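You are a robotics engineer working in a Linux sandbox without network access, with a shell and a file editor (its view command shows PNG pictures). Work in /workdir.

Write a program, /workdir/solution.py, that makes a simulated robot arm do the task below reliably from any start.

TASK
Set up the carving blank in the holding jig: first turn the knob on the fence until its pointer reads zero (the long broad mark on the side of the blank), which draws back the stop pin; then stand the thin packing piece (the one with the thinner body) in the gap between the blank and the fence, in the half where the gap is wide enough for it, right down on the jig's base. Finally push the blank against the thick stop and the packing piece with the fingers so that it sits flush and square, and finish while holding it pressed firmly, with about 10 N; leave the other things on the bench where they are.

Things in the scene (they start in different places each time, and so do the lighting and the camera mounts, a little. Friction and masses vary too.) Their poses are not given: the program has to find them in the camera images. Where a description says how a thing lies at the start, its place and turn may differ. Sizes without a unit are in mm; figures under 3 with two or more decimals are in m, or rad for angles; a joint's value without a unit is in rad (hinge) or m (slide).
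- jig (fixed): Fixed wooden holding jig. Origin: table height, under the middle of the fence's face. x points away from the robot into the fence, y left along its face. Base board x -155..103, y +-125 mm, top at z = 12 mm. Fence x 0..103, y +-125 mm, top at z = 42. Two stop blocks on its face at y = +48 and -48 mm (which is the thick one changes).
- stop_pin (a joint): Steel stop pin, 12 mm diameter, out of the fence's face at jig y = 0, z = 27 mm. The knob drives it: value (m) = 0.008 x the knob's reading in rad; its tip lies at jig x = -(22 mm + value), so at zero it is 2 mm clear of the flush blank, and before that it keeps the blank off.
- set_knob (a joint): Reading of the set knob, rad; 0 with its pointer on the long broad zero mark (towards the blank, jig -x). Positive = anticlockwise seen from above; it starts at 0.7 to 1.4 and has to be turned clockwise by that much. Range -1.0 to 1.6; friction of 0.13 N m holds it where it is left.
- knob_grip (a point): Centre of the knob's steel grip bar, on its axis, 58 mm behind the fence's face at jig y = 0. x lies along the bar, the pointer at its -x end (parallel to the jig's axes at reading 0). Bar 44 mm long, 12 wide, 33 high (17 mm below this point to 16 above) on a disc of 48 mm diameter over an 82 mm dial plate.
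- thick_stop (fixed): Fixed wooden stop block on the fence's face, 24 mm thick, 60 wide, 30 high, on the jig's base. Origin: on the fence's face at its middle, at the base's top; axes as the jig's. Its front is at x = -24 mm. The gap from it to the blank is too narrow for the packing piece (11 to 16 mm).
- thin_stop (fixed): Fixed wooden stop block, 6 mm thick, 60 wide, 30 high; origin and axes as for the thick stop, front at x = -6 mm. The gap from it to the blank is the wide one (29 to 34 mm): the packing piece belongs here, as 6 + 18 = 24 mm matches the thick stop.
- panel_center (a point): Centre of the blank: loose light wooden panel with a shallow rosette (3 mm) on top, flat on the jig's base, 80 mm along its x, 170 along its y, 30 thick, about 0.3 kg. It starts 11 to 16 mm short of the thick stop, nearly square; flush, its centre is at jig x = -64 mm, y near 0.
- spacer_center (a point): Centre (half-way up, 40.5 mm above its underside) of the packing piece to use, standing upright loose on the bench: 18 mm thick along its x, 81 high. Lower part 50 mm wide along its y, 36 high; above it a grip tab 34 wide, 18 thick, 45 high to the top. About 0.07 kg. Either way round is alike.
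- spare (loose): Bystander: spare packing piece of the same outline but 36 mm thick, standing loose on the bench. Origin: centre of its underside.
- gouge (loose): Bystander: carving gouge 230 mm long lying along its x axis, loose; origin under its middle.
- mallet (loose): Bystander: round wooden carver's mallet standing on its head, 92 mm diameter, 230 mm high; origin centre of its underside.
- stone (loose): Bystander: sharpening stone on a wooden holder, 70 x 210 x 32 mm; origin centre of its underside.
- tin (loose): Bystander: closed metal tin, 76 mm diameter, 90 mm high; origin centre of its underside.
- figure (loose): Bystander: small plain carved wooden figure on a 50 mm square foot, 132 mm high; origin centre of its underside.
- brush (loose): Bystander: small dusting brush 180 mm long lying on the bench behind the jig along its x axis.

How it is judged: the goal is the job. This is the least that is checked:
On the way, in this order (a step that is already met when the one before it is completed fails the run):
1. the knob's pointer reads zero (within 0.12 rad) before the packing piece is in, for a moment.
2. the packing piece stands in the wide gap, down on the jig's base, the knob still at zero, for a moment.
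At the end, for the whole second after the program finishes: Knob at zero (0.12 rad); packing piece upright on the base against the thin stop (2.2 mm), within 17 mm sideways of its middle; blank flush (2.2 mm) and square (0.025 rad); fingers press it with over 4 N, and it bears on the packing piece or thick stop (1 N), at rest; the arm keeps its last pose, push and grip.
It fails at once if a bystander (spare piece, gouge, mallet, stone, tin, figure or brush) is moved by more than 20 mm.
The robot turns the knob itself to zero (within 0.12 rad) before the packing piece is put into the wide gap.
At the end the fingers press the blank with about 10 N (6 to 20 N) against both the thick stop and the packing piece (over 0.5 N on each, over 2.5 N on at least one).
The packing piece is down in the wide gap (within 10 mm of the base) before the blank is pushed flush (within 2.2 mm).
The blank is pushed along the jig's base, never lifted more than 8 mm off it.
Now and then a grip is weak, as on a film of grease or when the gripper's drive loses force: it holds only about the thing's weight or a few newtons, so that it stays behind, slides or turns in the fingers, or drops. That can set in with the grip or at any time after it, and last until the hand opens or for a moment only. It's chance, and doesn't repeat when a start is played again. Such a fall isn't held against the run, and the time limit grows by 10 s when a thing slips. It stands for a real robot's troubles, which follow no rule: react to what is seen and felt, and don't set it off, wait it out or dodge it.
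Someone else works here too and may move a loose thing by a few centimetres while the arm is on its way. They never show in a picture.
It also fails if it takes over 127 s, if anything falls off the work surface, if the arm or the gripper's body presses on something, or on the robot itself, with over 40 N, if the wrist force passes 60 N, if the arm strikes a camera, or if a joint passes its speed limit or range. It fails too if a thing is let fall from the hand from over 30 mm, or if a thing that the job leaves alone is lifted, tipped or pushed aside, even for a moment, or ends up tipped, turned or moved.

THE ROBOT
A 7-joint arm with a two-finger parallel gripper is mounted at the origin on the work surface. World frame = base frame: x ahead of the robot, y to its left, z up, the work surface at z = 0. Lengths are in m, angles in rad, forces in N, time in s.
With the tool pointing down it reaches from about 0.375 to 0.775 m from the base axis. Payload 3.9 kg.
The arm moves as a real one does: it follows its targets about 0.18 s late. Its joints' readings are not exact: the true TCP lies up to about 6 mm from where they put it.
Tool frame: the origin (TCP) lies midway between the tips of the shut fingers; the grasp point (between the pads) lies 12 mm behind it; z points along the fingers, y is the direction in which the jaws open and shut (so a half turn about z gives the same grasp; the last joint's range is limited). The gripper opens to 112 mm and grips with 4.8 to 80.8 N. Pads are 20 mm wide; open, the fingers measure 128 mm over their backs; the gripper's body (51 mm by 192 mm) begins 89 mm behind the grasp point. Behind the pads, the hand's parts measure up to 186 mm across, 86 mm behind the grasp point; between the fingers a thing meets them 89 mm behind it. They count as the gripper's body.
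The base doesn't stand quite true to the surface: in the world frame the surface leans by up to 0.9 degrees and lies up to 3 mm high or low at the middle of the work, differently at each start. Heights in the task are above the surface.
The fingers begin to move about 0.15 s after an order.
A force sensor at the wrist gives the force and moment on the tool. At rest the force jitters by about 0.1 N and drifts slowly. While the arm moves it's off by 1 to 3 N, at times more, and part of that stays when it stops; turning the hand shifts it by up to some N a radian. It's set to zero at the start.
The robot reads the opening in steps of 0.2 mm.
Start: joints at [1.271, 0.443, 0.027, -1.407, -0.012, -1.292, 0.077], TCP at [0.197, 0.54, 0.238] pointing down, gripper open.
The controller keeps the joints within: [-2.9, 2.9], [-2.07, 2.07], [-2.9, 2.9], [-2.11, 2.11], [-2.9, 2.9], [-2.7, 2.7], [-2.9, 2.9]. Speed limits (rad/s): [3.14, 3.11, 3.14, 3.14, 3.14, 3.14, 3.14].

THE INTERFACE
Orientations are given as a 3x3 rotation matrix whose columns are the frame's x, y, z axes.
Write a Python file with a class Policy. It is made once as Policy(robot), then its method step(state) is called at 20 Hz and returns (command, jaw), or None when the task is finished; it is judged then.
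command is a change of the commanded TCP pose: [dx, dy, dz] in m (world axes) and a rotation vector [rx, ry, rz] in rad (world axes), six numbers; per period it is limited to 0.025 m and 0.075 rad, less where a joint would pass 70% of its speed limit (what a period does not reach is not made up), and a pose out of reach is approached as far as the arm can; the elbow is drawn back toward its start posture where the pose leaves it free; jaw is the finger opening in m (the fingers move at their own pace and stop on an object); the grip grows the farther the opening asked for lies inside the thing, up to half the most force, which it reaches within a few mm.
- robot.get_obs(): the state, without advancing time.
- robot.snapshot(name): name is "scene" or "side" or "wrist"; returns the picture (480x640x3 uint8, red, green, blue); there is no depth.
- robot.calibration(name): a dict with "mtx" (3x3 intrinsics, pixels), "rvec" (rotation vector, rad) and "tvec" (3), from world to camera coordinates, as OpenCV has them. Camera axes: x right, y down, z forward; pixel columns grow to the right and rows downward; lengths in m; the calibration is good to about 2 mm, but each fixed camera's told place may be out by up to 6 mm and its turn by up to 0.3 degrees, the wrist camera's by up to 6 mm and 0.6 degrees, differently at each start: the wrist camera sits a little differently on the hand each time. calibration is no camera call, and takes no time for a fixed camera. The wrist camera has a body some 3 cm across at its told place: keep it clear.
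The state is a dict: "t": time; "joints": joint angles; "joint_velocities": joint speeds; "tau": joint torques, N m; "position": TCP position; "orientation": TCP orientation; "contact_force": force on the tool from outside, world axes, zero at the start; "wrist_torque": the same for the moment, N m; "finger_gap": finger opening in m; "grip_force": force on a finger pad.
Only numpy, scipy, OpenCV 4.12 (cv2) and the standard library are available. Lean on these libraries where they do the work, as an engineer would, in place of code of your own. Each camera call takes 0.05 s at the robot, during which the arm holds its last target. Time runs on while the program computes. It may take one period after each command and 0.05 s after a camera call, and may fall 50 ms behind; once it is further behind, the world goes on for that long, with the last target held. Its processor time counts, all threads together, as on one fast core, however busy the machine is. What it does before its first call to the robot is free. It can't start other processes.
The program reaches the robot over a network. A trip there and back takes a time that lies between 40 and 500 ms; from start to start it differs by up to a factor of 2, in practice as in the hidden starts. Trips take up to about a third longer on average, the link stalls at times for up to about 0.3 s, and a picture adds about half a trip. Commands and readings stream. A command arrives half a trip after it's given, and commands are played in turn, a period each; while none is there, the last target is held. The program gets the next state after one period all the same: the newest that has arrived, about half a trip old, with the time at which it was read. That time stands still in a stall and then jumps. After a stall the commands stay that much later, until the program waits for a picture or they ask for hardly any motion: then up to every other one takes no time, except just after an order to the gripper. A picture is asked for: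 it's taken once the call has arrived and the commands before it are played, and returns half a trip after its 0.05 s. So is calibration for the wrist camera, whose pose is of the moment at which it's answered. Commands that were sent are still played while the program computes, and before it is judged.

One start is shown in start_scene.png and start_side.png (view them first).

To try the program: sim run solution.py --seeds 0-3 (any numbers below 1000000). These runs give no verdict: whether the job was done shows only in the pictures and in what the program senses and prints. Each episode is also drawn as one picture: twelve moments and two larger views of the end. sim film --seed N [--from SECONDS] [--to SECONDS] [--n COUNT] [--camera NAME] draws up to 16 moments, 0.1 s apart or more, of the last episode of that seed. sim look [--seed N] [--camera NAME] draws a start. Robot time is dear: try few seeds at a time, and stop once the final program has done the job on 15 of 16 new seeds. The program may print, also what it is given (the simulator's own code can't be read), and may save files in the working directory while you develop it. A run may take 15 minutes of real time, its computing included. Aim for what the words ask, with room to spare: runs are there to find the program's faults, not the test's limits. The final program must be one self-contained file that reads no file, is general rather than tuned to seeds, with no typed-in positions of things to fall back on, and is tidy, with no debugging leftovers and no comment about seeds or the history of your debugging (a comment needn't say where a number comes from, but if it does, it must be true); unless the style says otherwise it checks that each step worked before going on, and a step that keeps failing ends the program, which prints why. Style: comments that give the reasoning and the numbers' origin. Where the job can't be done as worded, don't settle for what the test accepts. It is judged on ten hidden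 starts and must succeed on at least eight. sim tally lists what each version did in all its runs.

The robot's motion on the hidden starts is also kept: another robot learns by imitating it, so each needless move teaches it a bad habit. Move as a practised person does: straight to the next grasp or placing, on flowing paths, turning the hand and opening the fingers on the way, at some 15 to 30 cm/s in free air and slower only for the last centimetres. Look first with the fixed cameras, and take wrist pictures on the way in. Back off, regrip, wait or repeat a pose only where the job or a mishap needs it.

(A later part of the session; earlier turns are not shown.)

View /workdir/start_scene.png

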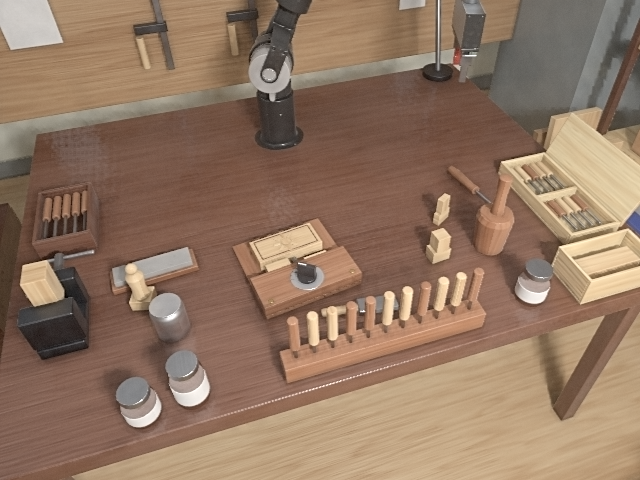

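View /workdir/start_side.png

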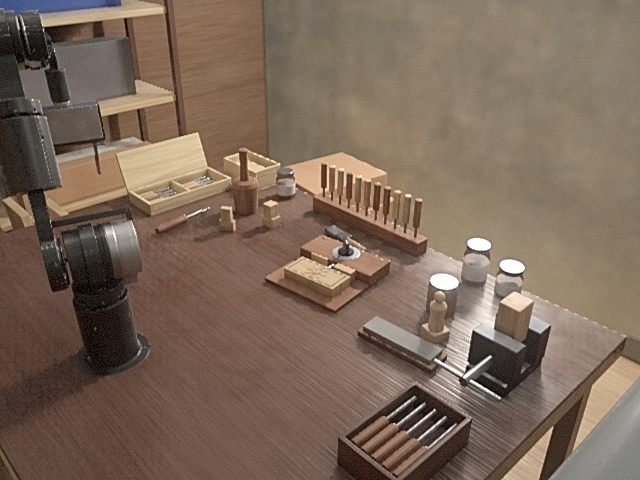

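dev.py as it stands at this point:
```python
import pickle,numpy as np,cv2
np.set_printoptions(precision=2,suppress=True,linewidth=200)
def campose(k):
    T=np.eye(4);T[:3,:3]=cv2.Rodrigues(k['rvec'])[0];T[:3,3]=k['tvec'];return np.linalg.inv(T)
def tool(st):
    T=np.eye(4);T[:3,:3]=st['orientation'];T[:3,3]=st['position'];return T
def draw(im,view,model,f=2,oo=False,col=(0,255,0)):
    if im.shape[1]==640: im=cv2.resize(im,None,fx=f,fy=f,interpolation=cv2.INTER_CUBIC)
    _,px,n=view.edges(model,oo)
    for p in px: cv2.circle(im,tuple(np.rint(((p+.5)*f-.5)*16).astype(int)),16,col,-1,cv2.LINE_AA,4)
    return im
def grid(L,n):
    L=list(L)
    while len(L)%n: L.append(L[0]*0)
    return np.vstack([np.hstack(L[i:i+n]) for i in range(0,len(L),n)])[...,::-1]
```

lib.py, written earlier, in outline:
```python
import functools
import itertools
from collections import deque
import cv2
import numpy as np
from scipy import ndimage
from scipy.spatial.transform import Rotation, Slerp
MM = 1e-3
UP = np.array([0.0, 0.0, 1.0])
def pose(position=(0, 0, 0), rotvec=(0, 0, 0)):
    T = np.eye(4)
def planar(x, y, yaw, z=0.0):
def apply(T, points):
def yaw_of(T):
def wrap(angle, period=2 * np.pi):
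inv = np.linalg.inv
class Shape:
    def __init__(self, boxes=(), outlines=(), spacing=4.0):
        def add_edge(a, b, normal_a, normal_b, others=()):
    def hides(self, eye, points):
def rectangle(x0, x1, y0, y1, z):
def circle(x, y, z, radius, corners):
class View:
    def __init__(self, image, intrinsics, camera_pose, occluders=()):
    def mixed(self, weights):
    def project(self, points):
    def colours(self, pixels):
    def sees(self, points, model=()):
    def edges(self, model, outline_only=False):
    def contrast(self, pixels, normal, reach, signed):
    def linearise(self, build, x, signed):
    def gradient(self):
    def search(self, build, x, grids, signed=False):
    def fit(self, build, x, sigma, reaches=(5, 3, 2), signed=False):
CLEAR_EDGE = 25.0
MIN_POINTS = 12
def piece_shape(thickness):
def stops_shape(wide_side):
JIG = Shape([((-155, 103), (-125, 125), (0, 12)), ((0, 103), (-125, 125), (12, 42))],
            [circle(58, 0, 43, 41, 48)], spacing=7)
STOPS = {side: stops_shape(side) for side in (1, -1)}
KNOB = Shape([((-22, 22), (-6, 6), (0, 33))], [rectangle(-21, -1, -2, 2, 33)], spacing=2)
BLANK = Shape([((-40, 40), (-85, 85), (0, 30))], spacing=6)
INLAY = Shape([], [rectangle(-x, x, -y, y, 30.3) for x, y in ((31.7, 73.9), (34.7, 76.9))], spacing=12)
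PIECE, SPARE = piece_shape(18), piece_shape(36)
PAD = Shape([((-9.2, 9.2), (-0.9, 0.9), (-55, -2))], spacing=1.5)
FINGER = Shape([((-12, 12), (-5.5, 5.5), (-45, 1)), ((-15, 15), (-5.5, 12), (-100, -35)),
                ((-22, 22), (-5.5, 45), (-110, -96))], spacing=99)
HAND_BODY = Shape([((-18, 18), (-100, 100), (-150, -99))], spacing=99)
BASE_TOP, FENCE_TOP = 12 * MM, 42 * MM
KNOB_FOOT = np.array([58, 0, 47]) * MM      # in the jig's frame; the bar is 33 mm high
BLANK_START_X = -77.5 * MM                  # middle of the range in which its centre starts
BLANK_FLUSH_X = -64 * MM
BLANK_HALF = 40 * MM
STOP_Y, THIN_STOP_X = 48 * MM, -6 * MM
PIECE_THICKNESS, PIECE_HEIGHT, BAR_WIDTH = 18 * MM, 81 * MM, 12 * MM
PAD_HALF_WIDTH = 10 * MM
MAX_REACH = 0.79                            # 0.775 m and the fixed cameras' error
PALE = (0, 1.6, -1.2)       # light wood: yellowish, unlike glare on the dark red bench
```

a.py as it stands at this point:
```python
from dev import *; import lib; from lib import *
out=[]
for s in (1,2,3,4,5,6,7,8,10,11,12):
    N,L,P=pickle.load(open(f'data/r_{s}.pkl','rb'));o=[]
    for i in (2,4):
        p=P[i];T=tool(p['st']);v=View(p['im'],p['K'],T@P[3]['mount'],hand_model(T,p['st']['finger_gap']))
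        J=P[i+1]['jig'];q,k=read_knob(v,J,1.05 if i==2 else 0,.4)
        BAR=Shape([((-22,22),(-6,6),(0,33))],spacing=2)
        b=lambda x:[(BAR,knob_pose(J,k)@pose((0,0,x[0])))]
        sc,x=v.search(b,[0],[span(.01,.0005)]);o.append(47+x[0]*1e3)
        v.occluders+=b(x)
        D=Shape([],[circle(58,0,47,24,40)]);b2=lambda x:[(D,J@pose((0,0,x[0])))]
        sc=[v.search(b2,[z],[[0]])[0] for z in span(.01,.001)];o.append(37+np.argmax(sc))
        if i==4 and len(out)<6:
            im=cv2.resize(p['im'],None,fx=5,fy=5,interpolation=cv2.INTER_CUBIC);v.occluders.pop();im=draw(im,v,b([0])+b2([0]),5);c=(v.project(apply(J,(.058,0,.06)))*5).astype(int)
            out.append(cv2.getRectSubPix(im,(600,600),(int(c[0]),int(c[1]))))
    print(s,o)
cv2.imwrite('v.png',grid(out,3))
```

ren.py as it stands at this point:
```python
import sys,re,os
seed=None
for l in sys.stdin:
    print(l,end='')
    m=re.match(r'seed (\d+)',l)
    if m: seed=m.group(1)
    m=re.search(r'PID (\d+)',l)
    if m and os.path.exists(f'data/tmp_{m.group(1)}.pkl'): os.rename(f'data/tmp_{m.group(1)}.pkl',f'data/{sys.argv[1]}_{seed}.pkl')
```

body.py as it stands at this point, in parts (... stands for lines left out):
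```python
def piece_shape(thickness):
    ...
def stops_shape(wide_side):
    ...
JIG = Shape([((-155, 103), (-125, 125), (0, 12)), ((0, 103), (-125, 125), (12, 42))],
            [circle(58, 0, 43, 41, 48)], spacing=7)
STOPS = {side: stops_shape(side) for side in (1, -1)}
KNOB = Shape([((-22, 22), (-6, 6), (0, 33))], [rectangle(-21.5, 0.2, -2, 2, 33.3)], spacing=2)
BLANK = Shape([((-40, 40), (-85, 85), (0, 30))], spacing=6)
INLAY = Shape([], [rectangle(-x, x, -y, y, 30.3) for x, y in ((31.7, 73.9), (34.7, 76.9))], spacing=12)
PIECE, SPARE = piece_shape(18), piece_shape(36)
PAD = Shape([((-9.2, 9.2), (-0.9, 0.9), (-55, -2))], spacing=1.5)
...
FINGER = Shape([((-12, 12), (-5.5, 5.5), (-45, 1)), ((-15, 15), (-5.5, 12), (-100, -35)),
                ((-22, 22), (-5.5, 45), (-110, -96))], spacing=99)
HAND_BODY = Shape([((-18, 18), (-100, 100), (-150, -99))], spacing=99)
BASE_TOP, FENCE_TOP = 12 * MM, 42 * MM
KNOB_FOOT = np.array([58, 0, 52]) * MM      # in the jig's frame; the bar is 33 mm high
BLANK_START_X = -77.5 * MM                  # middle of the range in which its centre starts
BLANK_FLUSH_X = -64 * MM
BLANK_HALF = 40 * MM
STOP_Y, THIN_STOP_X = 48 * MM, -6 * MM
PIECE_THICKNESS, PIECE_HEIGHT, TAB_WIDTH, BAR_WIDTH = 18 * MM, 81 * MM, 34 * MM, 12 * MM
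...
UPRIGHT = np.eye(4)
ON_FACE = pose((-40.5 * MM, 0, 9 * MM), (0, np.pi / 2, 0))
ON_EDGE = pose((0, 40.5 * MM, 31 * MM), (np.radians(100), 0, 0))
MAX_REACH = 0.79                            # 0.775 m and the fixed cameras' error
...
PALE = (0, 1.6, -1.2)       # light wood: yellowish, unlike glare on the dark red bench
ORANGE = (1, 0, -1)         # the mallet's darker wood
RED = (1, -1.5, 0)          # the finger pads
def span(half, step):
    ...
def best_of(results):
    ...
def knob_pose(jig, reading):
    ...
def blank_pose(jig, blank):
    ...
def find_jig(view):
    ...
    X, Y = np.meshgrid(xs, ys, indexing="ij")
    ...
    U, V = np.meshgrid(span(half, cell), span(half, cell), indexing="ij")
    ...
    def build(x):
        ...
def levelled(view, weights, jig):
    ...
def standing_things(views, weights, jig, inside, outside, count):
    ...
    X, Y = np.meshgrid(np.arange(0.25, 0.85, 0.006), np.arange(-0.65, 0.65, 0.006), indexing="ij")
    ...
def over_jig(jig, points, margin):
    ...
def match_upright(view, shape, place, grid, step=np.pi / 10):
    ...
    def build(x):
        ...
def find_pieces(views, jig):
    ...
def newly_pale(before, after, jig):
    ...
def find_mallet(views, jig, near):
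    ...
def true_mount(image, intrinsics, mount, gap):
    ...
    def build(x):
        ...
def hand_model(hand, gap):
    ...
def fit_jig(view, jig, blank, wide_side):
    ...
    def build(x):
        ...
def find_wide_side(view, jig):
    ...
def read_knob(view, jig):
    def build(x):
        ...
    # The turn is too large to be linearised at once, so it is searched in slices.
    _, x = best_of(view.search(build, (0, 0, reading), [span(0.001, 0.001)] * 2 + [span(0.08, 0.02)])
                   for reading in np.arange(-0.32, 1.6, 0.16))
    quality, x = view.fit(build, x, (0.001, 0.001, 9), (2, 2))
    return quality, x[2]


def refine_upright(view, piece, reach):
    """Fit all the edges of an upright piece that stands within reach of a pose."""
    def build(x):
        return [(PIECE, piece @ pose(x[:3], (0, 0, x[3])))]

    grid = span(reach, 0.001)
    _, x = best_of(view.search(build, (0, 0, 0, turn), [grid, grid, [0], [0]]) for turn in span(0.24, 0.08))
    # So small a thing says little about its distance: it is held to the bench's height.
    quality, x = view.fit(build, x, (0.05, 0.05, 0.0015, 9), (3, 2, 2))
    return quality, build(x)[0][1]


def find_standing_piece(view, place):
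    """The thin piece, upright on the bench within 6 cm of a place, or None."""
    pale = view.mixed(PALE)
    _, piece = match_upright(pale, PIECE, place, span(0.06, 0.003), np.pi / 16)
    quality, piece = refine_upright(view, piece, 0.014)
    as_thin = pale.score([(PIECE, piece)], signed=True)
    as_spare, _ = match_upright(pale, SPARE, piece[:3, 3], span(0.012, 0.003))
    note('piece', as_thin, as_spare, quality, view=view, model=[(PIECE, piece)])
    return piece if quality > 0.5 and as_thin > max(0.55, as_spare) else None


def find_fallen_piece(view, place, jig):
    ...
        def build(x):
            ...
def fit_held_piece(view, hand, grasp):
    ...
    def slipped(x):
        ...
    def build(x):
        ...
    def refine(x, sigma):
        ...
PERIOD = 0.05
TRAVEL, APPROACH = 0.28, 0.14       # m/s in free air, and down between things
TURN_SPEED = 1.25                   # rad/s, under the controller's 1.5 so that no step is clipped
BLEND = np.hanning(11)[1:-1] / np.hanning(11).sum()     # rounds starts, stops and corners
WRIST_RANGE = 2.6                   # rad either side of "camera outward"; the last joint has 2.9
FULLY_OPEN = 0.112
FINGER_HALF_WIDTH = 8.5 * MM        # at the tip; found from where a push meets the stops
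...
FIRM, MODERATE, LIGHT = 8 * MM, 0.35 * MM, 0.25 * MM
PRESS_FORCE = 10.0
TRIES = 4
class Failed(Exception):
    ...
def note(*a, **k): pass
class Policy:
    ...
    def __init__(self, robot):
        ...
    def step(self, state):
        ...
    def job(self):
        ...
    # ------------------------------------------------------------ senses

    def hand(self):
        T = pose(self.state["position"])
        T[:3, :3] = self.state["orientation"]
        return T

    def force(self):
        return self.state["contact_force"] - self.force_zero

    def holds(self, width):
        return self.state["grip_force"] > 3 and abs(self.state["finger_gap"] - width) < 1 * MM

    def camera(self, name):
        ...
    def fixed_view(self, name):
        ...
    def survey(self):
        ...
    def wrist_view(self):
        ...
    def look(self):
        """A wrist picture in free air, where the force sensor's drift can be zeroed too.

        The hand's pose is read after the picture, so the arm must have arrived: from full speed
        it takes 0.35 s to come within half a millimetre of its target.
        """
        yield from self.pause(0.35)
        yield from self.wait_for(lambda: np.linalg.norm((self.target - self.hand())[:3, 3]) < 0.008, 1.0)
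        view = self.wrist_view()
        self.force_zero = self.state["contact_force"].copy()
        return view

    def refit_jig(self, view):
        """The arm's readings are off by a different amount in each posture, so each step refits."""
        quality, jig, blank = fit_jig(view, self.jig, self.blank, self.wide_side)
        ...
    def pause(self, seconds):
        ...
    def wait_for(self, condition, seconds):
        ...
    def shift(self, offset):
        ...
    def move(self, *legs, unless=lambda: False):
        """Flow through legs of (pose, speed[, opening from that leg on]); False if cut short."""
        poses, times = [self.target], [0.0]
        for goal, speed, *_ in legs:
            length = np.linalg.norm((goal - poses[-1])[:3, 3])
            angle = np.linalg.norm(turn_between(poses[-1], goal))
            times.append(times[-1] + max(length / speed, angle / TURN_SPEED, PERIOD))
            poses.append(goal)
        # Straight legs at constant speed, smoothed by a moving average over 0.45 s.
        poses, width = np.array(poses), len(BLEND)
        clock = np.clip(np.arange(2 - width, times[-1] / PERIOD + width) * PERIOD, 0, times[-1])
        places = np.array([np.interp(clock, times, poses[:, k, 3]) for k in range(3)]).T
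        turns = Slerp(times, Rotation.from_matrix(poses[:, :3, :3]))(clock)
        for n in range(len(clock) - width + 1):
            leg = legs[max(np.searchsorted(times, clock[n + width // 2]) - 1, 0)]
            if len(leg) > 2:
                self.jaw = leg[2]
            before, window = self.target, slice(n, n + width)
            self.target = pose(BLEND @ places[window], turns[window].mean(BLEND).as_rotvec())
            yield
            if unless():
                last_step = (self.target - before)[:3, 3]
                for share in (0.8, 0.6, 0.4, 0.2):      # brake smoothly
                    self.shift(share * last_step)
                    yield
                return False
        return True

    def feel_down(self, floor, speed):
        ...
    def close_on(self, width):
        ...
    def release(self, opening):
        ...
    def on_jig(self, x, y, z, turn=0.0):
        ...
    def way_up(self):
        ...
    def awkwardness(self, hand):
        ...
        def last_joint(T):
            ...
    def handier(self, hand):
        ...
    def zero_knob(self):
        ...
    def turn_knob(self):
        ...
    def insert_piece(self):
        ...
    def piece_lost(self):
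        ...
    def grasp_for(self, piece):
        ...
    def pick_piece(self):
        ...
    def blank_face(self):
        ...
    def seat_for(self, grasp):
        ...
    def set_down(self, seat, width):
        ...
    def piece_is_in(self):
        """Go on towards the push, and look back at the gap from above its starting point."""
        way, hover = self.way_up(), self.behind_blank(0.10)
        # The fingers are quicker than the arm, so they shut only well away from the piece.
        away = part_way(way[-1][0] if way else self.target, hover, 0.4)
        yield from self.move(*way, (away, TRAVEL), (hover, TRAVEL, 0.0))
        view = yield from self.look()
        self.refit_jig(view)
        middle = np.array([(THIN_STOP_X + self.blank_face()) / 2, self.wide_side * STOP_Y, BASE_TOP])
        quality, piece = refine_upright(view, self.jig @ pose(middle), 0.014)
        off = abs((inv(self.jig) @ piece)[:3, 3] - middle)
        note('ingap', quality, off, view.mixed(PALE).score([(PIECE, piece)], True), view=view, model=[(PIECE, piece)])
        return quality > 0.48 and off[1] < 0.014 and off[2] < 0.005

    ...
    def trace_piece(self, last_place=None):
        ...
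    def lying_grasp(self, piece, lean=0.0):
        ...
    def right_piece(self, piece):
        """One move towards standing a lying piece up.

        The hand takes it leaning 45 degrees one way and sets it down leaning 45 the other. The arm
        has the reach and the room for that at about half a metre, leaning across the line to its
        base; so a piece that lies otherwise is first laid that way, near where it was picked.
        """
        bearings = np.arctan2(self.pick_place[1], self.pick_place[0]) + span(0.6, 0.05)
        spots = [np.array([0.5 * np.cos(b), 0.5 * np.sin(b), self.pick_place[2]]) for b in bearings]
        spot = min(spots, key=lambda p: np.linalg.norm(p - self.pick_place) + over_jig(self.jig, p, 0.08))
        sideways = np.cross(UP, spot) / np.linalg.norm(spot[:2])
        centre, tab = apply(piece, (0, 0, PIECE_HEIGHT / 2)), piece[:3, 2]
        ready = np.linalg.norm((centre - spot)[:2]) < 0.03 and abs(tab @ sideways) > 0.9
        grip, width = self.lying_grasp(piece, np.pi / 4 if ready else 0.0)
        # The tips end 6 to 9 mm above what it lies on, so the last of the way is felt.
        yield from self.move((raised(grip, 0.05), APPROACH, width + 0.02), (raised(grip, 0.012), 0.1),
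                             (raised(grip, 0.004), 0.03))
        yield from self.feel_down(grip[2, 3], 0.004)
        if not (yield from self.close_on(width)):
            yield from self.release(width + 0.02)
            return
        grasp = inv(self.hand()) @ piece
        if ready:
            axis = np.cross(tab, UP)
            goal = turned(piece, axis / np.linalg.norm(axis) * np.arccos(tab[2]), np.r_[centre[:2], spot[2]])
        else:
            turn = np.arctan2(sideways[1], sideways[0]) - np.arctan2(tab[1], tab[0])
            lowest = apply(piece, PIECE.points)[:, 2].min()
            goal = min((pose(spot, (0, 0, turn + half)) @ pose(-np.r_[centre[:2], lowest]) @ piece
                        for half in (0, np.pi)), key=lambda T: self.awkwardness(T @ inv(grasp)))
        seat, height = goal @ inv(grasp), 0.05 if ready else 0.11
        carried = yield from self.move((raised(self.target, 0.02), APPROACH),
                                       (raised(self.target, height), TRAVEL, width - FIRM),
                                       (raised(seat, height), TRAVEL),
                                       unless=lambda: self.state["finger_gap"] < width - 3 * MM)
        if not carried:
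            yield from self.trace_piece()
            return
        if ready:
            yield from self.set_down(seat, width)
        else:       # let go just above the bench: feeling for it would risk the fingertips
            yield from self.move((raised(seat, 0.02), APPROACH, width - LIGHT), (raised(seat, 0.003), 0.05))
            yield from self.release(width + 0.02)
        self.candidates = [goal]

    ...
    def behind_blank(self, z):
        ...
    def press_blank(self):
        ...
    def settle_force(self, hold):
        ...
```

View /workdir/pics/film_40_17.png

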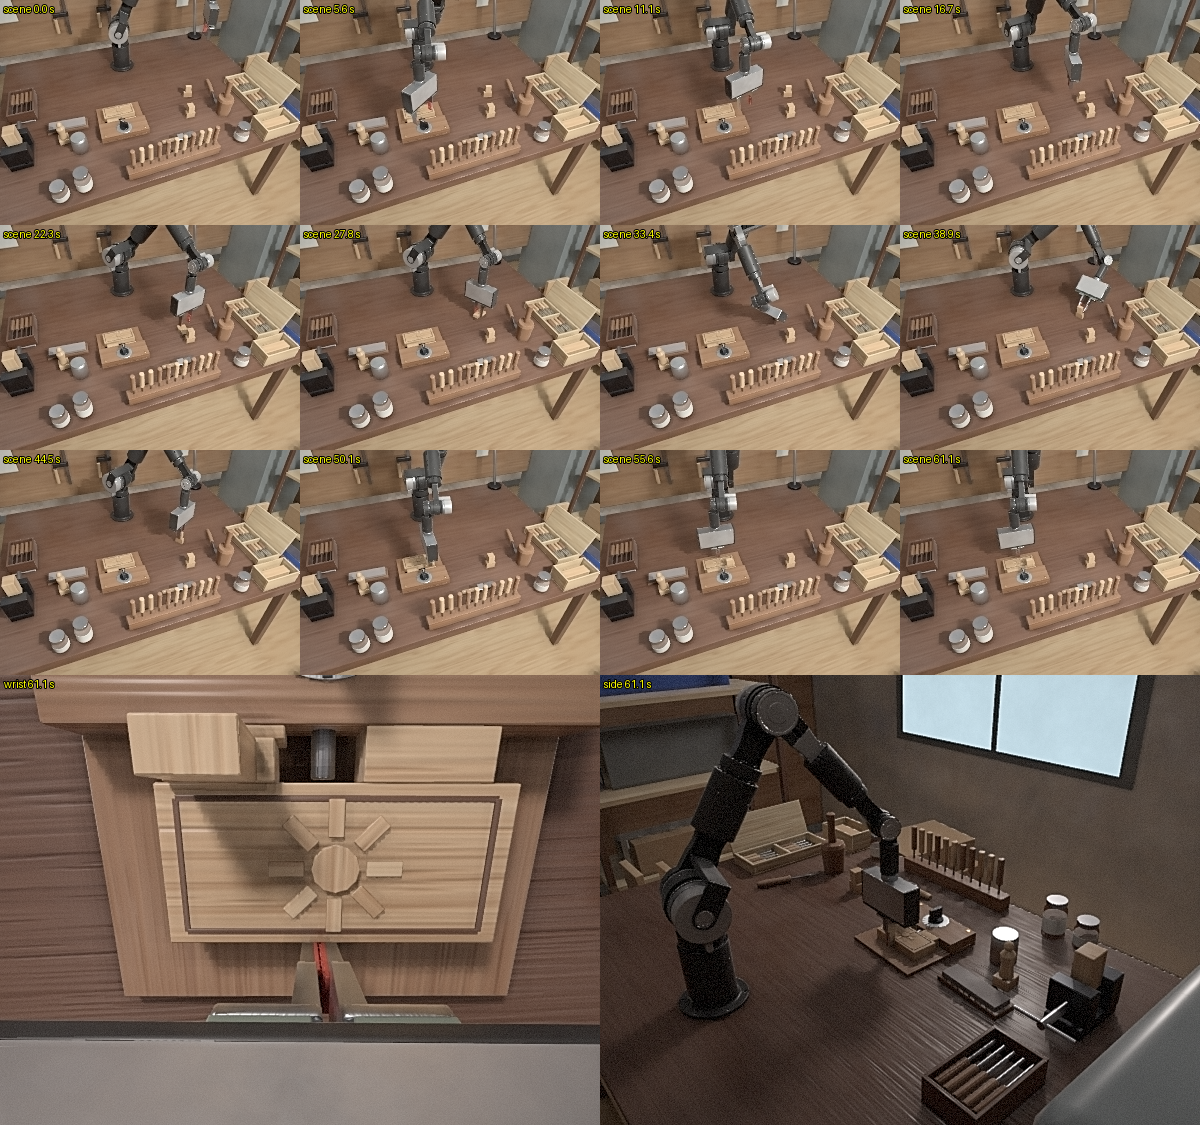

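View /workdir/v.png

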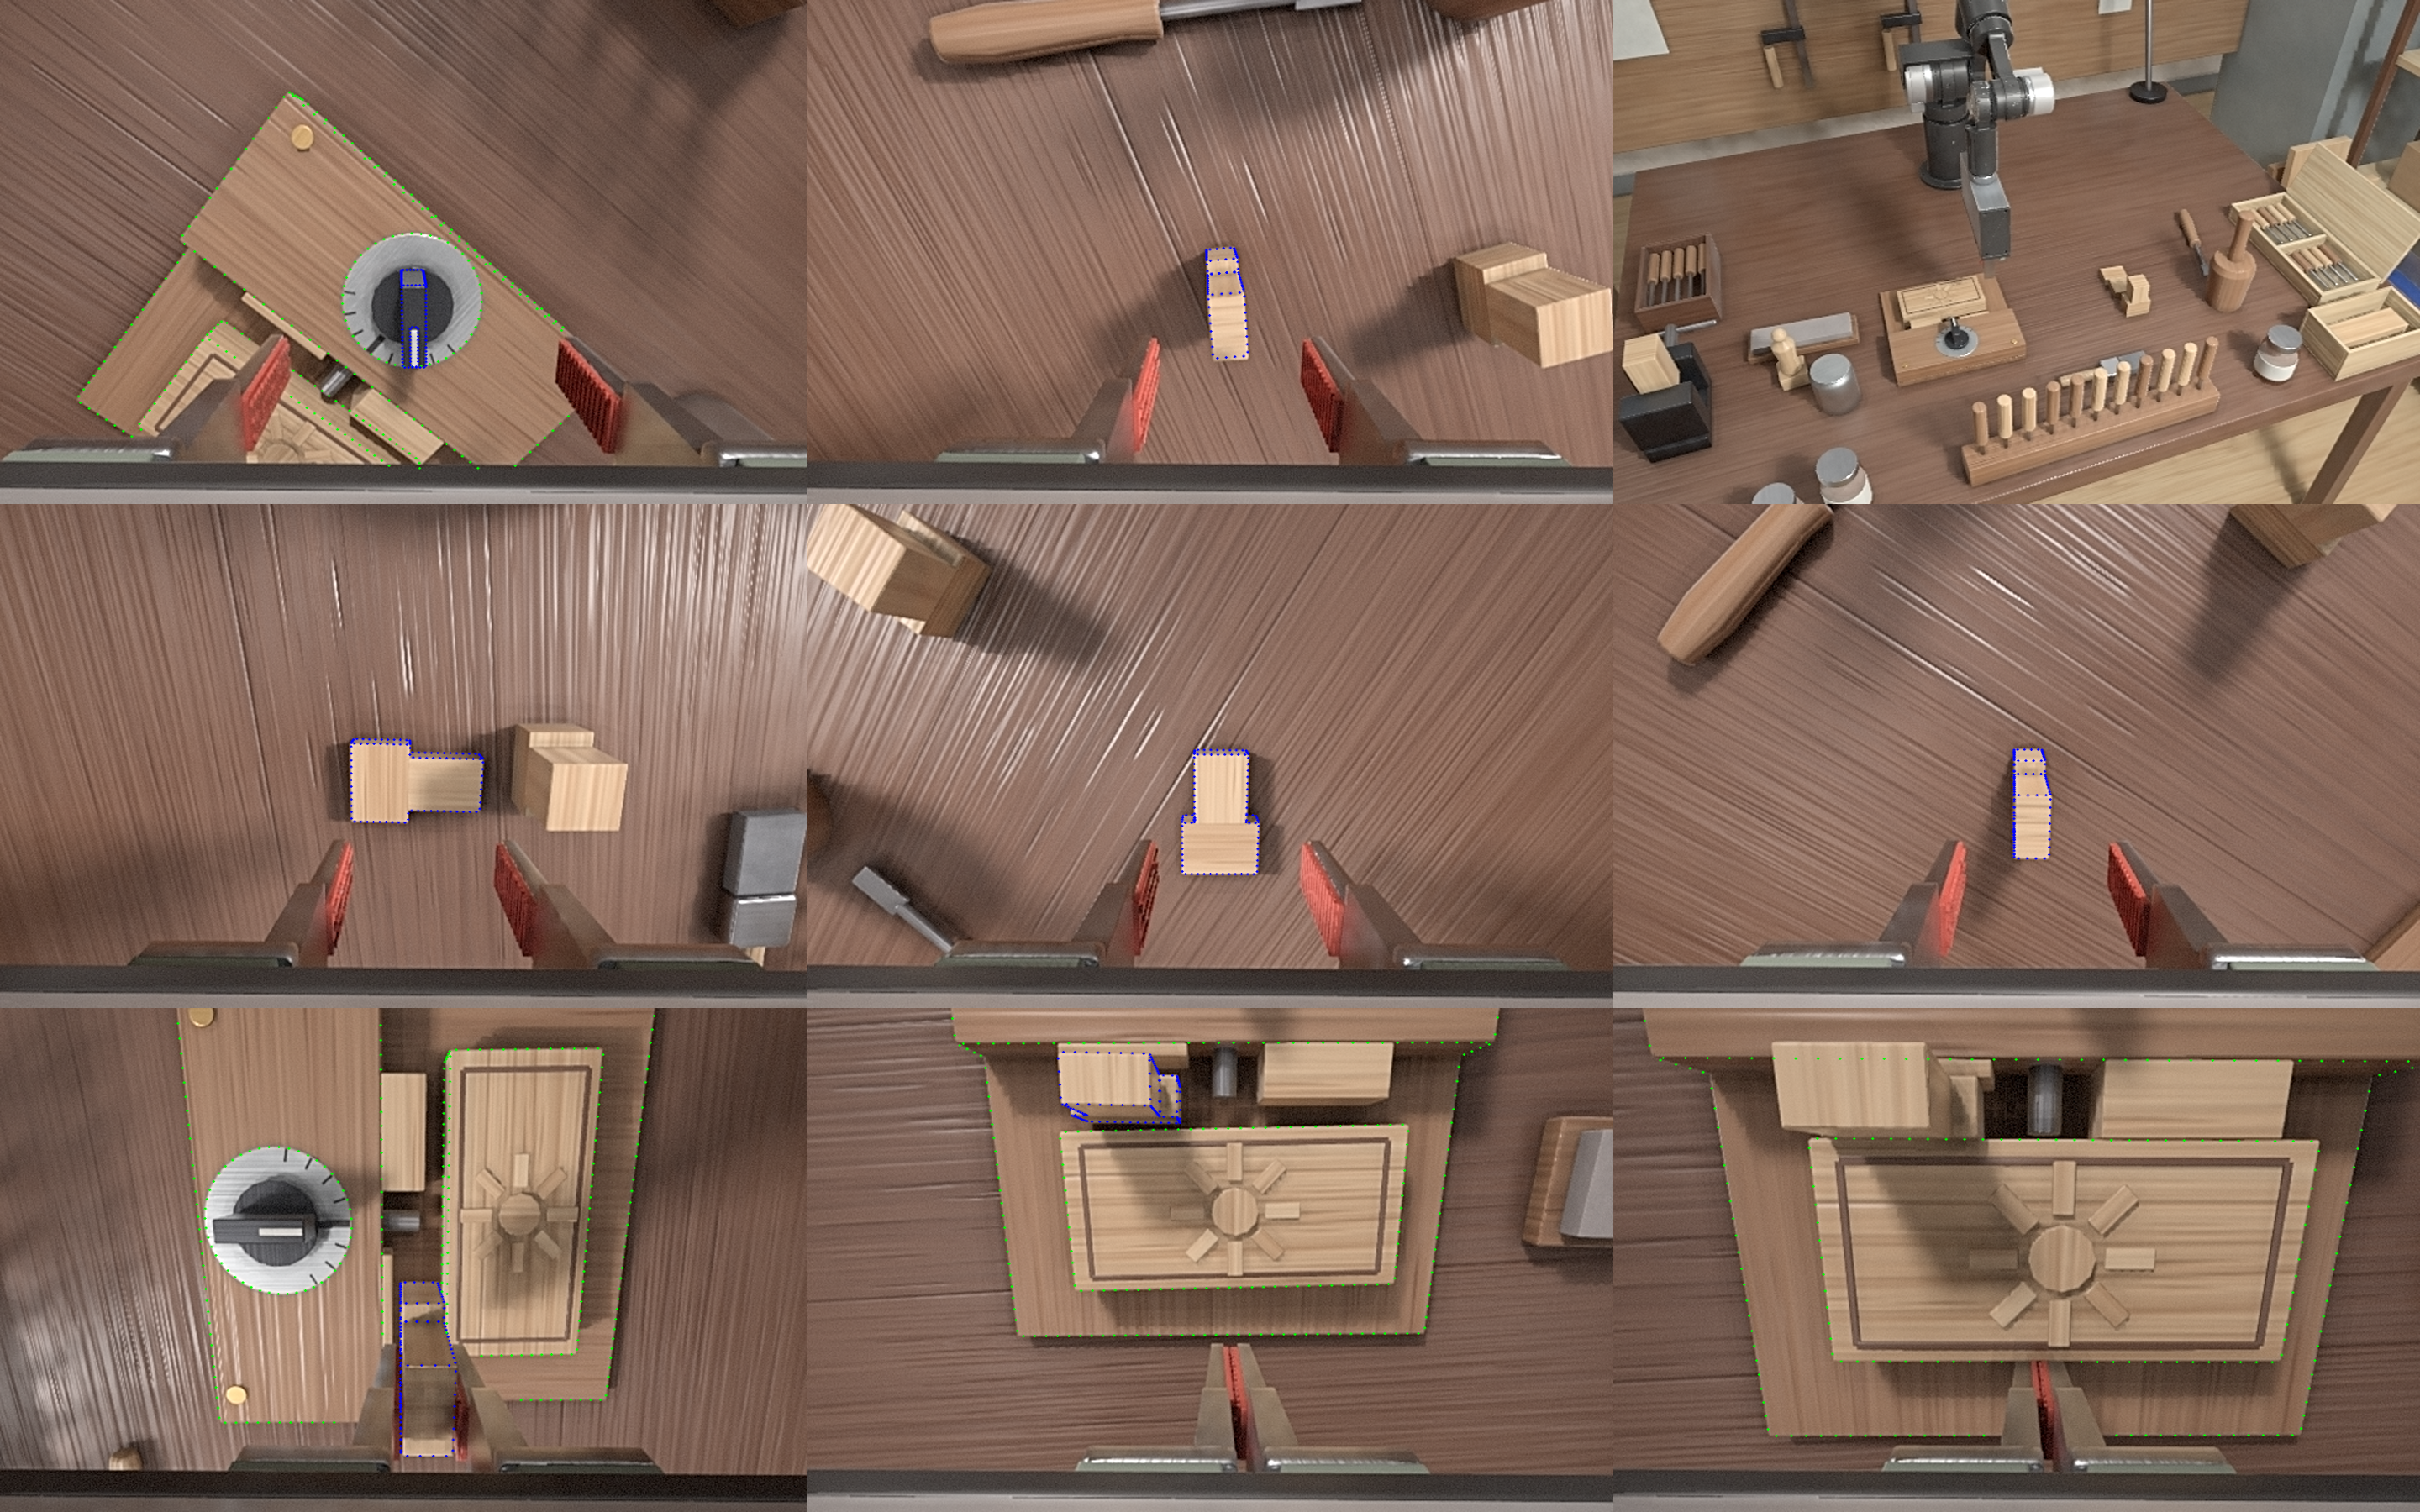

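```bash
cd /workdir; cat vis.py body.py > lib.py; cat > ends.py <<'E'
import sys
from dev import *; from lib import *
out=[]
for s in sys.argv[1:]:
    N,L,P=pickle.load(open(f'data/r_{s}.pkl','rb'))
    out.append(cv2.resize(P[-1]['im'][35:150,110:570],None,fx=2.1,fy=2.1,interpolation=cv2.INTER_CUBIC))
cv2.imwrite('v.png',grid(out,2))
E
python3 ends.py 17 2 9 13 14 15 16 10 11 12
cat > a.py <<'E'
from dev import *; from lib import *
# in-gap check on pictures with NO piece in the gap
log,pics=pickle.load(open('data/p1_0.pkl','rb'))
mount=pose((.0023,-.0004,.0025))@inv(tool(pics[0][3]))@campose(pics[0][1])
im,cal,st,_=pics[6];T=tool(st);v=View(im,cal['mtx'],T@mount,hand_model(T,0))
q,J,b=fit_jig(v,planar(.58,-.114,-.194,.003),np.array([-.0775,0,0]),None);print(q,b)
for side in(1,-1):
    q,p=refine_upright(v,J@pose((-.022,side*.048,.012)),.014);print(q,(inv(J)@p)[:3,3]*1e3,v.mixed(PALE).score([(PIECE,p)],True))
for s in (2,9,13,14,15,16,17):
    N,L,P=pickle.load(open(f'data/r_{s}.pkl','rb'));p=P[-2];T=tool(p['st']);v=View(p['im'],p['K'],T@p['mount'],hand_model(T,0));J=P[-1]['jig']
    for side in(p['side'],-p['side']):
        q,pc=refine_upright(v,J@pose((-.022,side*.048,.012)),.014);print(s,'%.2f'%q,(inv(J)@pc)[:3,3]*1e3,'%.2f'%v.mixed(PALE).score([(PIECE,pc)],True),end=' | ')
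    print()
E
python3 a.py
```

View /workdir/v.png

```text
0.9395017793594306 [-0.08  0.    0.01]
0.4175824175824176 [-32.34  33.86  11.89] 0.055910442024469376
0.4661016949152542 [-35.59 -44.23  12.21] -0.2252805083990097
2 0.67 [-19.89 -48.18  11.73] 0.67 | 2 0.53 [-35.12  34.59  11.97] 0.56 | 
9 0.65 [-21.91  47.15  11.39] 0.61 | 9 0.40 [-35.81 -40.04  11.96] 0.07 | 
13 0.69 [-20.58 -48.72  11.97] 0.51 | 13 0.54 [-35.86  34.49  12.86] 0.16 | 
14 0.70 [-20.88 -49.36  11.52] 0.42 | 14 0.64 [-35.04  40.16  11.66] 0.41 | 
15 0.74 [-18.95  49.99  10.5 ] 0.48 | 15 0.41 [-36.14 -42.35  12.19] -0.39 | 
16 0.76 [-22.28  50.42  10.99] 0.55 | 16 0.52 [-35.87 -41.86  12.12] -0.49 | 
17 0.64 [-23.08  48.12  10.93] 0.62 | 17 0.45 [-35.52 -42.93  11.23] -0.37 |
```

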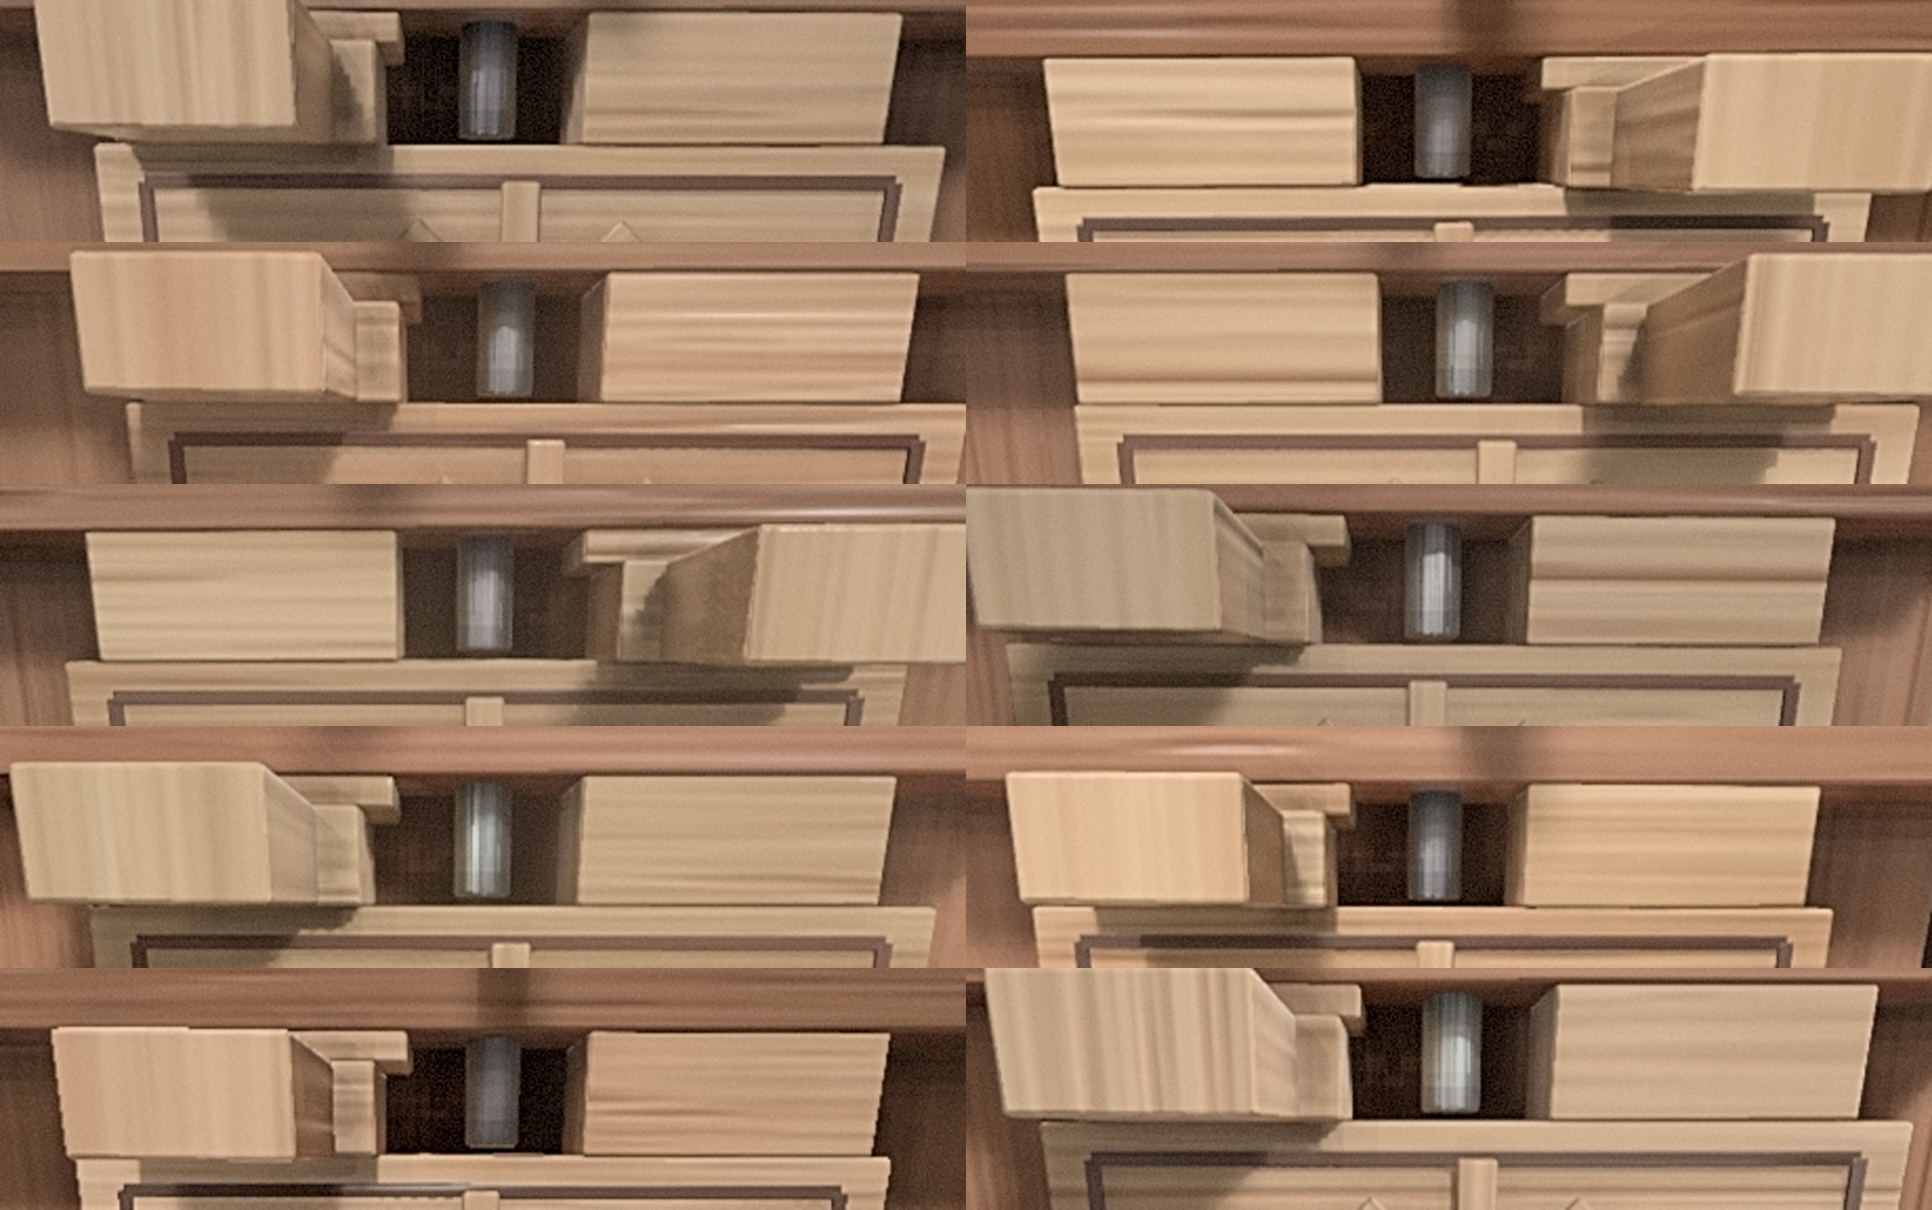

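```bash
cd /workdir; python3 - <<'E'
s=open('body.py').read()
def rep(a,b):
    global s
    assert a in s,a
    s=s.replace(a,b)
rep('''def refine_upright(view, piece, reach):
    """Fit all the edges of an upright piece that stands within reach of a pose."""''','''def refine_upright(view, piece, reach_x, reach_y):
    """Fit all the edges of an upright piece that stands within those distances of a pose."""''')
rep("""    grid = span(reach, 0.001)
    _, x = best_of(view.search(build, (0, 0, 0, turn), [grid, grid, [0], [0]]) for turn in span(0.24, 0.08))""","""    grids = [span(reach_x, 0.001), span(reach_y, 0.001), [0], [0]]
    _, x = best_of(view.search(build, (0, 0, 0, turn), grids) for turn in span(0.24, 0.08))""")
rep("refine_upright(view, piece, 0.014)","refine_upright(view, piece, 0.014, 0.014)")
rep("self.jig @ pose(middle), 0.014)","self.jig @ pose(middle), 0.007, 0.014)")
rep("return quality > 0.48 and off[1] < 0.014 and off[2] < 0.005","return quality > 0.48 and np.all(off < (0.009, 0.014, 0.005))")
rep("""        self.force_zero = self.state["contact_force"].copy()
""","""        self.force_zero = self.state["contact_force"].copy()
        # Motion that the controller cut short is not made up; count on from where the arm is.
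        if self.distance_left() > 0.004 or np.linalg.norm(turn_between(self.hand(), self.target)) > 0.02:
            note('resync', self.distance_left(), turn_between(self.hand(), self.target))
            self.target = self.sent = self.hand()
""")
rep("np.linalg.norm((self.target - self.hand())[:3, 3]) < 0.008","self.distance_left() < 0.008")
rep("    def force(self):","""    def distance_left(self):
        return np.linalg.norm(self.target[:3, 3] - self.state["position"])

    def force(self):""")
rep("            angle = np.linalg.norm(turn_between(poses[-1], goal))","            angle = np.linalg.norm(turn_between(poses[-1], goal) * (1.6, 1.6, 1))   # tilts swing the arm")
rep("(raised(grip, 0.05), APPROACH, width + 0.02), (raised(grip, 0.012), 0.1)","(raised(grip, 0.09), APPROACH, width + 0.02), (raised(grip, 0.012), APPROACH)")
rep("        # The tips end 6 to 9","        # The hand turns above the other things. Its tips end 6 to 9")
rep("mm above what it lies on, so the last of the way is felt.","mm above what the piece lies on,\n        # so the last of the way is felt.")
open('body.py','w').write(s)
E
cat > drop.py <<'E'

# deliberate mishaps, to exercise the recovery
_B2=Policy
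class Policy(_B2):
    done=False; cnt=0; n=0; kc=0
    def step(s,st):
        out=super().step(st)
        if out is None: return out
        if KNOBFAIL and abs(s.jaw-(BAR_WIDTH-MODERATE))<1e-6 and s.kc<1000:
            s.kc+=1
            if s.kc>30: return out[0],.022
        elif s.kc: s.kc=1000
        if abs(s.jaw-JAW)<1e-6 and not s.done: s.cnt+=1
        if s.cnt>DELAY and not s.done:
            s.n+=1
            if s.n>HOLD: s.done=True
            return out[0],.026
        return out
E
cat > rund.sh <<'E'
(cat vis.py body.py devtail.py drop.py; echo "DELAY=$2;JAW=$3;HOLD=$4;KNOBFAIL=$5") > devdrop$1.py
sim run devdrop$1.py --seeds $1 | python3 ren.py r | grep -v -e PID; rm devdrop$1.py
E
bash rund.sh 18 19 0.01765 10 1; bash rund.sh 19 26 0.010 5 0; bash rund.sh 20 3 0.01775 10 0
```

```text
seed 18: ran (45.28 s, 1.51 s of it while the program computed)
  peaks (forces smoothed over 0.04 s; joint_speed as a share of its limit): {'wrist_N': 23.7, 'joint_speed': 0.38}; upsets: ['spacer was moved 35 mm at 3.5 s']
  printed:
    0.0 survey 0.6481 [ 0.6498 -0.0165  0.    ] -0.1774 0.99 [0.503  0.2795 0.    ] [0.712 0.424 0.   ]
    5.9 jig 0.8886 [-0.0004 -0.0024  0.0035] [-0.0779  0.0048  0.0141]
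    5.9 knob 0.7342 0.7153 -1.
    9.2 turned 0.0218 0. [ 0.4512  0.5152 -0.014 ]
    The knob did not follow the fingers; taking it again.
    11.3 jig 0.869 [-0.0011  0.001   0.0006] [-0.078   0.0052  0.0193]
    11.3 knob 0.775 0.1399 -1.
    14.0 turned 0.0119 14.688 [ 0.575   5.4186 11.877 ]
    17.6 piece 0.4198 0.3094 0.6639
    17.6 fallen [0.6018 0.3513 0.3898] [0.5291 0.2962 0.0033] [-0.0144 -0.0093  0.9999]
    The piece slipped from the fingers; looking for it.
    21.8 trace [0.5216 0.3072 0.025 ] [0.5594 0.1793 0.1446] [0.5291 0.2962 0.0033]
    24.5 fallen [0.6728 0.4513 0.5588] [0.5272 0.2877 0.0043] [-0.0079  0.0177  0.9998]
    29.7 other 0.718 [0.0067 0.003  0.0146]
    29.7 held 0.583 [0.0067 0.003  0.0146]
    29.7 jig 0.8798 [ 0.0018 -0.0024 -0.0005] [-0.0772  0.0048  0.0246]
    29.7 knob 0.6013 -0.0028
    32.2 seated [ 0.0002  0.0002 -0.0011] [-0.7949 -0.2785  3.6737] 9.7787
    35.6 jig 0.7743 [-0.0026  0.0004 -0.0002] [-0.0772  0.0049  0.0228]
    35.6 ingap 0.678 [0.0024 0.0001 0.0008] 0.418
    41.3 pressed [-9.0701  2.4641  4.1992] -0.0014
    41.8 jig 0.6621 [-0.0001  0.0003  0.0008] [-0.0642  0.0045 -0.0039]
    Done: knob at -0.003 rad, blank 0.2 mm from flush and -0.004 rad from square, pressed with 9.5 N (4.2 N downward).
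    42.4 after [-9.2125  2.413   3.855 ]
seed 18 drawn, picture: /workdir/pics/film_41_18.png
1 run
seed 19: ran (31.65 s, 1.26 s of it while the program computed)
  peaks (forces smoothed over 0.04 s; joint_speed as a share of its limit): {'wrist_N': 29.39, 'joint_speed': 0.36}
  printed:
    0.0 survey 0.8484 [0.559  0.0084 0.    ] -0.1719 1.11 [0.4737 0.2735 0.    ] [0.646 0.448 0.   ]
    5.9 jig 0.8889 [0.0133 0.0011 0.0007] [-0.0782 -0.0011  0.0117]
    5.9 knob 0.8165 1.1438 1.
    9.6 turned 0.0119 15.3609 [0.1504 4.5839 6.5324]
    13.7 piece 0.7531 0.4396 0.8721
    The piece slipped from the fingers; looking for it.
    19.1 trace [0.5596 0.0611 0.1333] [0.4855 0.2739 0.0016]
    21.2 fallen [0.3809 0.3936 0.6536 0.453  0.5642 0.687 ] [ 0.511  -0.022   0.0731] [ 0.1546  0.9733 -0.1698]
    28.5 fallen [0.4717 0.4054 0.4145 0.3032 0.4402 0.3617] [ 0.5529 -0.0298  0.0126] [-0.0853  0.0171  0.9962]
    Stopped: the thin packing piece is not to be found.
    28.5 after [0.1642 0.0955 0.1911]
seed 19 drawn, picture: /workdir/pics/film_42_19.png
1 run
seed 20: ran (73.48 s, 1.97 s of it while the program computed)
  peaks (forces smoothed over 0.04 s; joint_speed as a share of its limit): {'wrist_N': 30.4, 'joint_speed': 0.53}; upsets: ['spacer was moved 26 mm at 3.7 s']
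  printed:
    0.0 survey 0.6725 [ 0.5645 -0.026   0.    ] 0.0041 1.17 [0.4975 0.1965 0.    ] [0.682 0.394 0.   ]
    6.1 jig 0.9045 [0.0008 0.0037 0.0016] [-0.0785 -0.0025 -0.0276]
    6.1 knob 0.9167 1.2575 -1.
    9.8 turned 0.0119 14.5999 [-3.6232  8.0291 15.0049]
    13.0 piece 0.9185 0.456 0.6522
    18.2 held 0.6912 [ 0.0004  0.0016 -0.0072]
    18.2 jig 0.8974 [ 0.0007 -0.0006 -0.0003] [-0.0779 -0.0025 -0.0216]
    18.2 knob 0.6139 0.0007
    21.1 seated [ 0.0001  0.0004 -0.0044] [ 0.2474 -0.427   1.2104] 0.1541
    24.8 jig 0.7798 [-0.0017  0.0042 -0.0007] [-0.0781 -0.0025 -0.0229]
    24.8 ingap 0.2542 [0.0079 0.0116 0.0002] -0.2598
    The piece does not stand in the gap; looking for it.
    25.3 trace [ 0.545  -0.0671  0.0007] [0.471  0.2194 0.0016]
    28.0 fallen [0.376  0.5182 0.2612 0.3572 0.8405 0.2525] [ 0.5228 -0.0606  0.0507] [-0.0054  1.     -0.0011]
    38.8 fallen [0.4865 0.8461 0.3498] [0.4714 0.1743 0.0097] [-0.4261  0.9047 -0.005 ]
    48.5 seated [ 0.0004  0.0001 -0.0046] [ 0.3307 -0.6607  0.262 ] 5.4979
    52.4 fallen [0.9017 0.2651 0.6482] [ 0.4513  0.2147 -0.0008] [-0.0032  0.0061  1.    ]
    58.0 held 0.759 [-0.0012  0.0003  0.0031]
    58.0 jig 0.865 [0.0032 0.     0.0032] [-0.0787 -0.0023 -0.0247]
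    58.0 knob 0.6772 0.0026
    60.5 seated [ 0.      0.0003 -0.0011] [-0.9859  0.4567  4.8927] 8.9641
    64.0 jig 0.8178 [-0.0049 -0.0016 -0.0038] [-0.0784 -0.0023 -0.0232]
    64.0 ingap 0.7712 [0.0024 0.0007 0.0005] 0.5877
    69.3 pressed [-9.0118 -0.8308  2.8691] 0.0008
    69.9 jig 0.7139 [ 0.0017 -0.0011  0.0012] [-0.0641 -0.0019  0.0011]
    Done: knob at 0.003 rad, blank 0.1 mm from flush and 0.001 rad from square, pressed with 9.3 N (3.2 N downward).
    70.5 after [-9.4045 -0.9813  3.0538]
seed 20 drawn, picture: /workdir/pics/film_43_20.png
1 run
```

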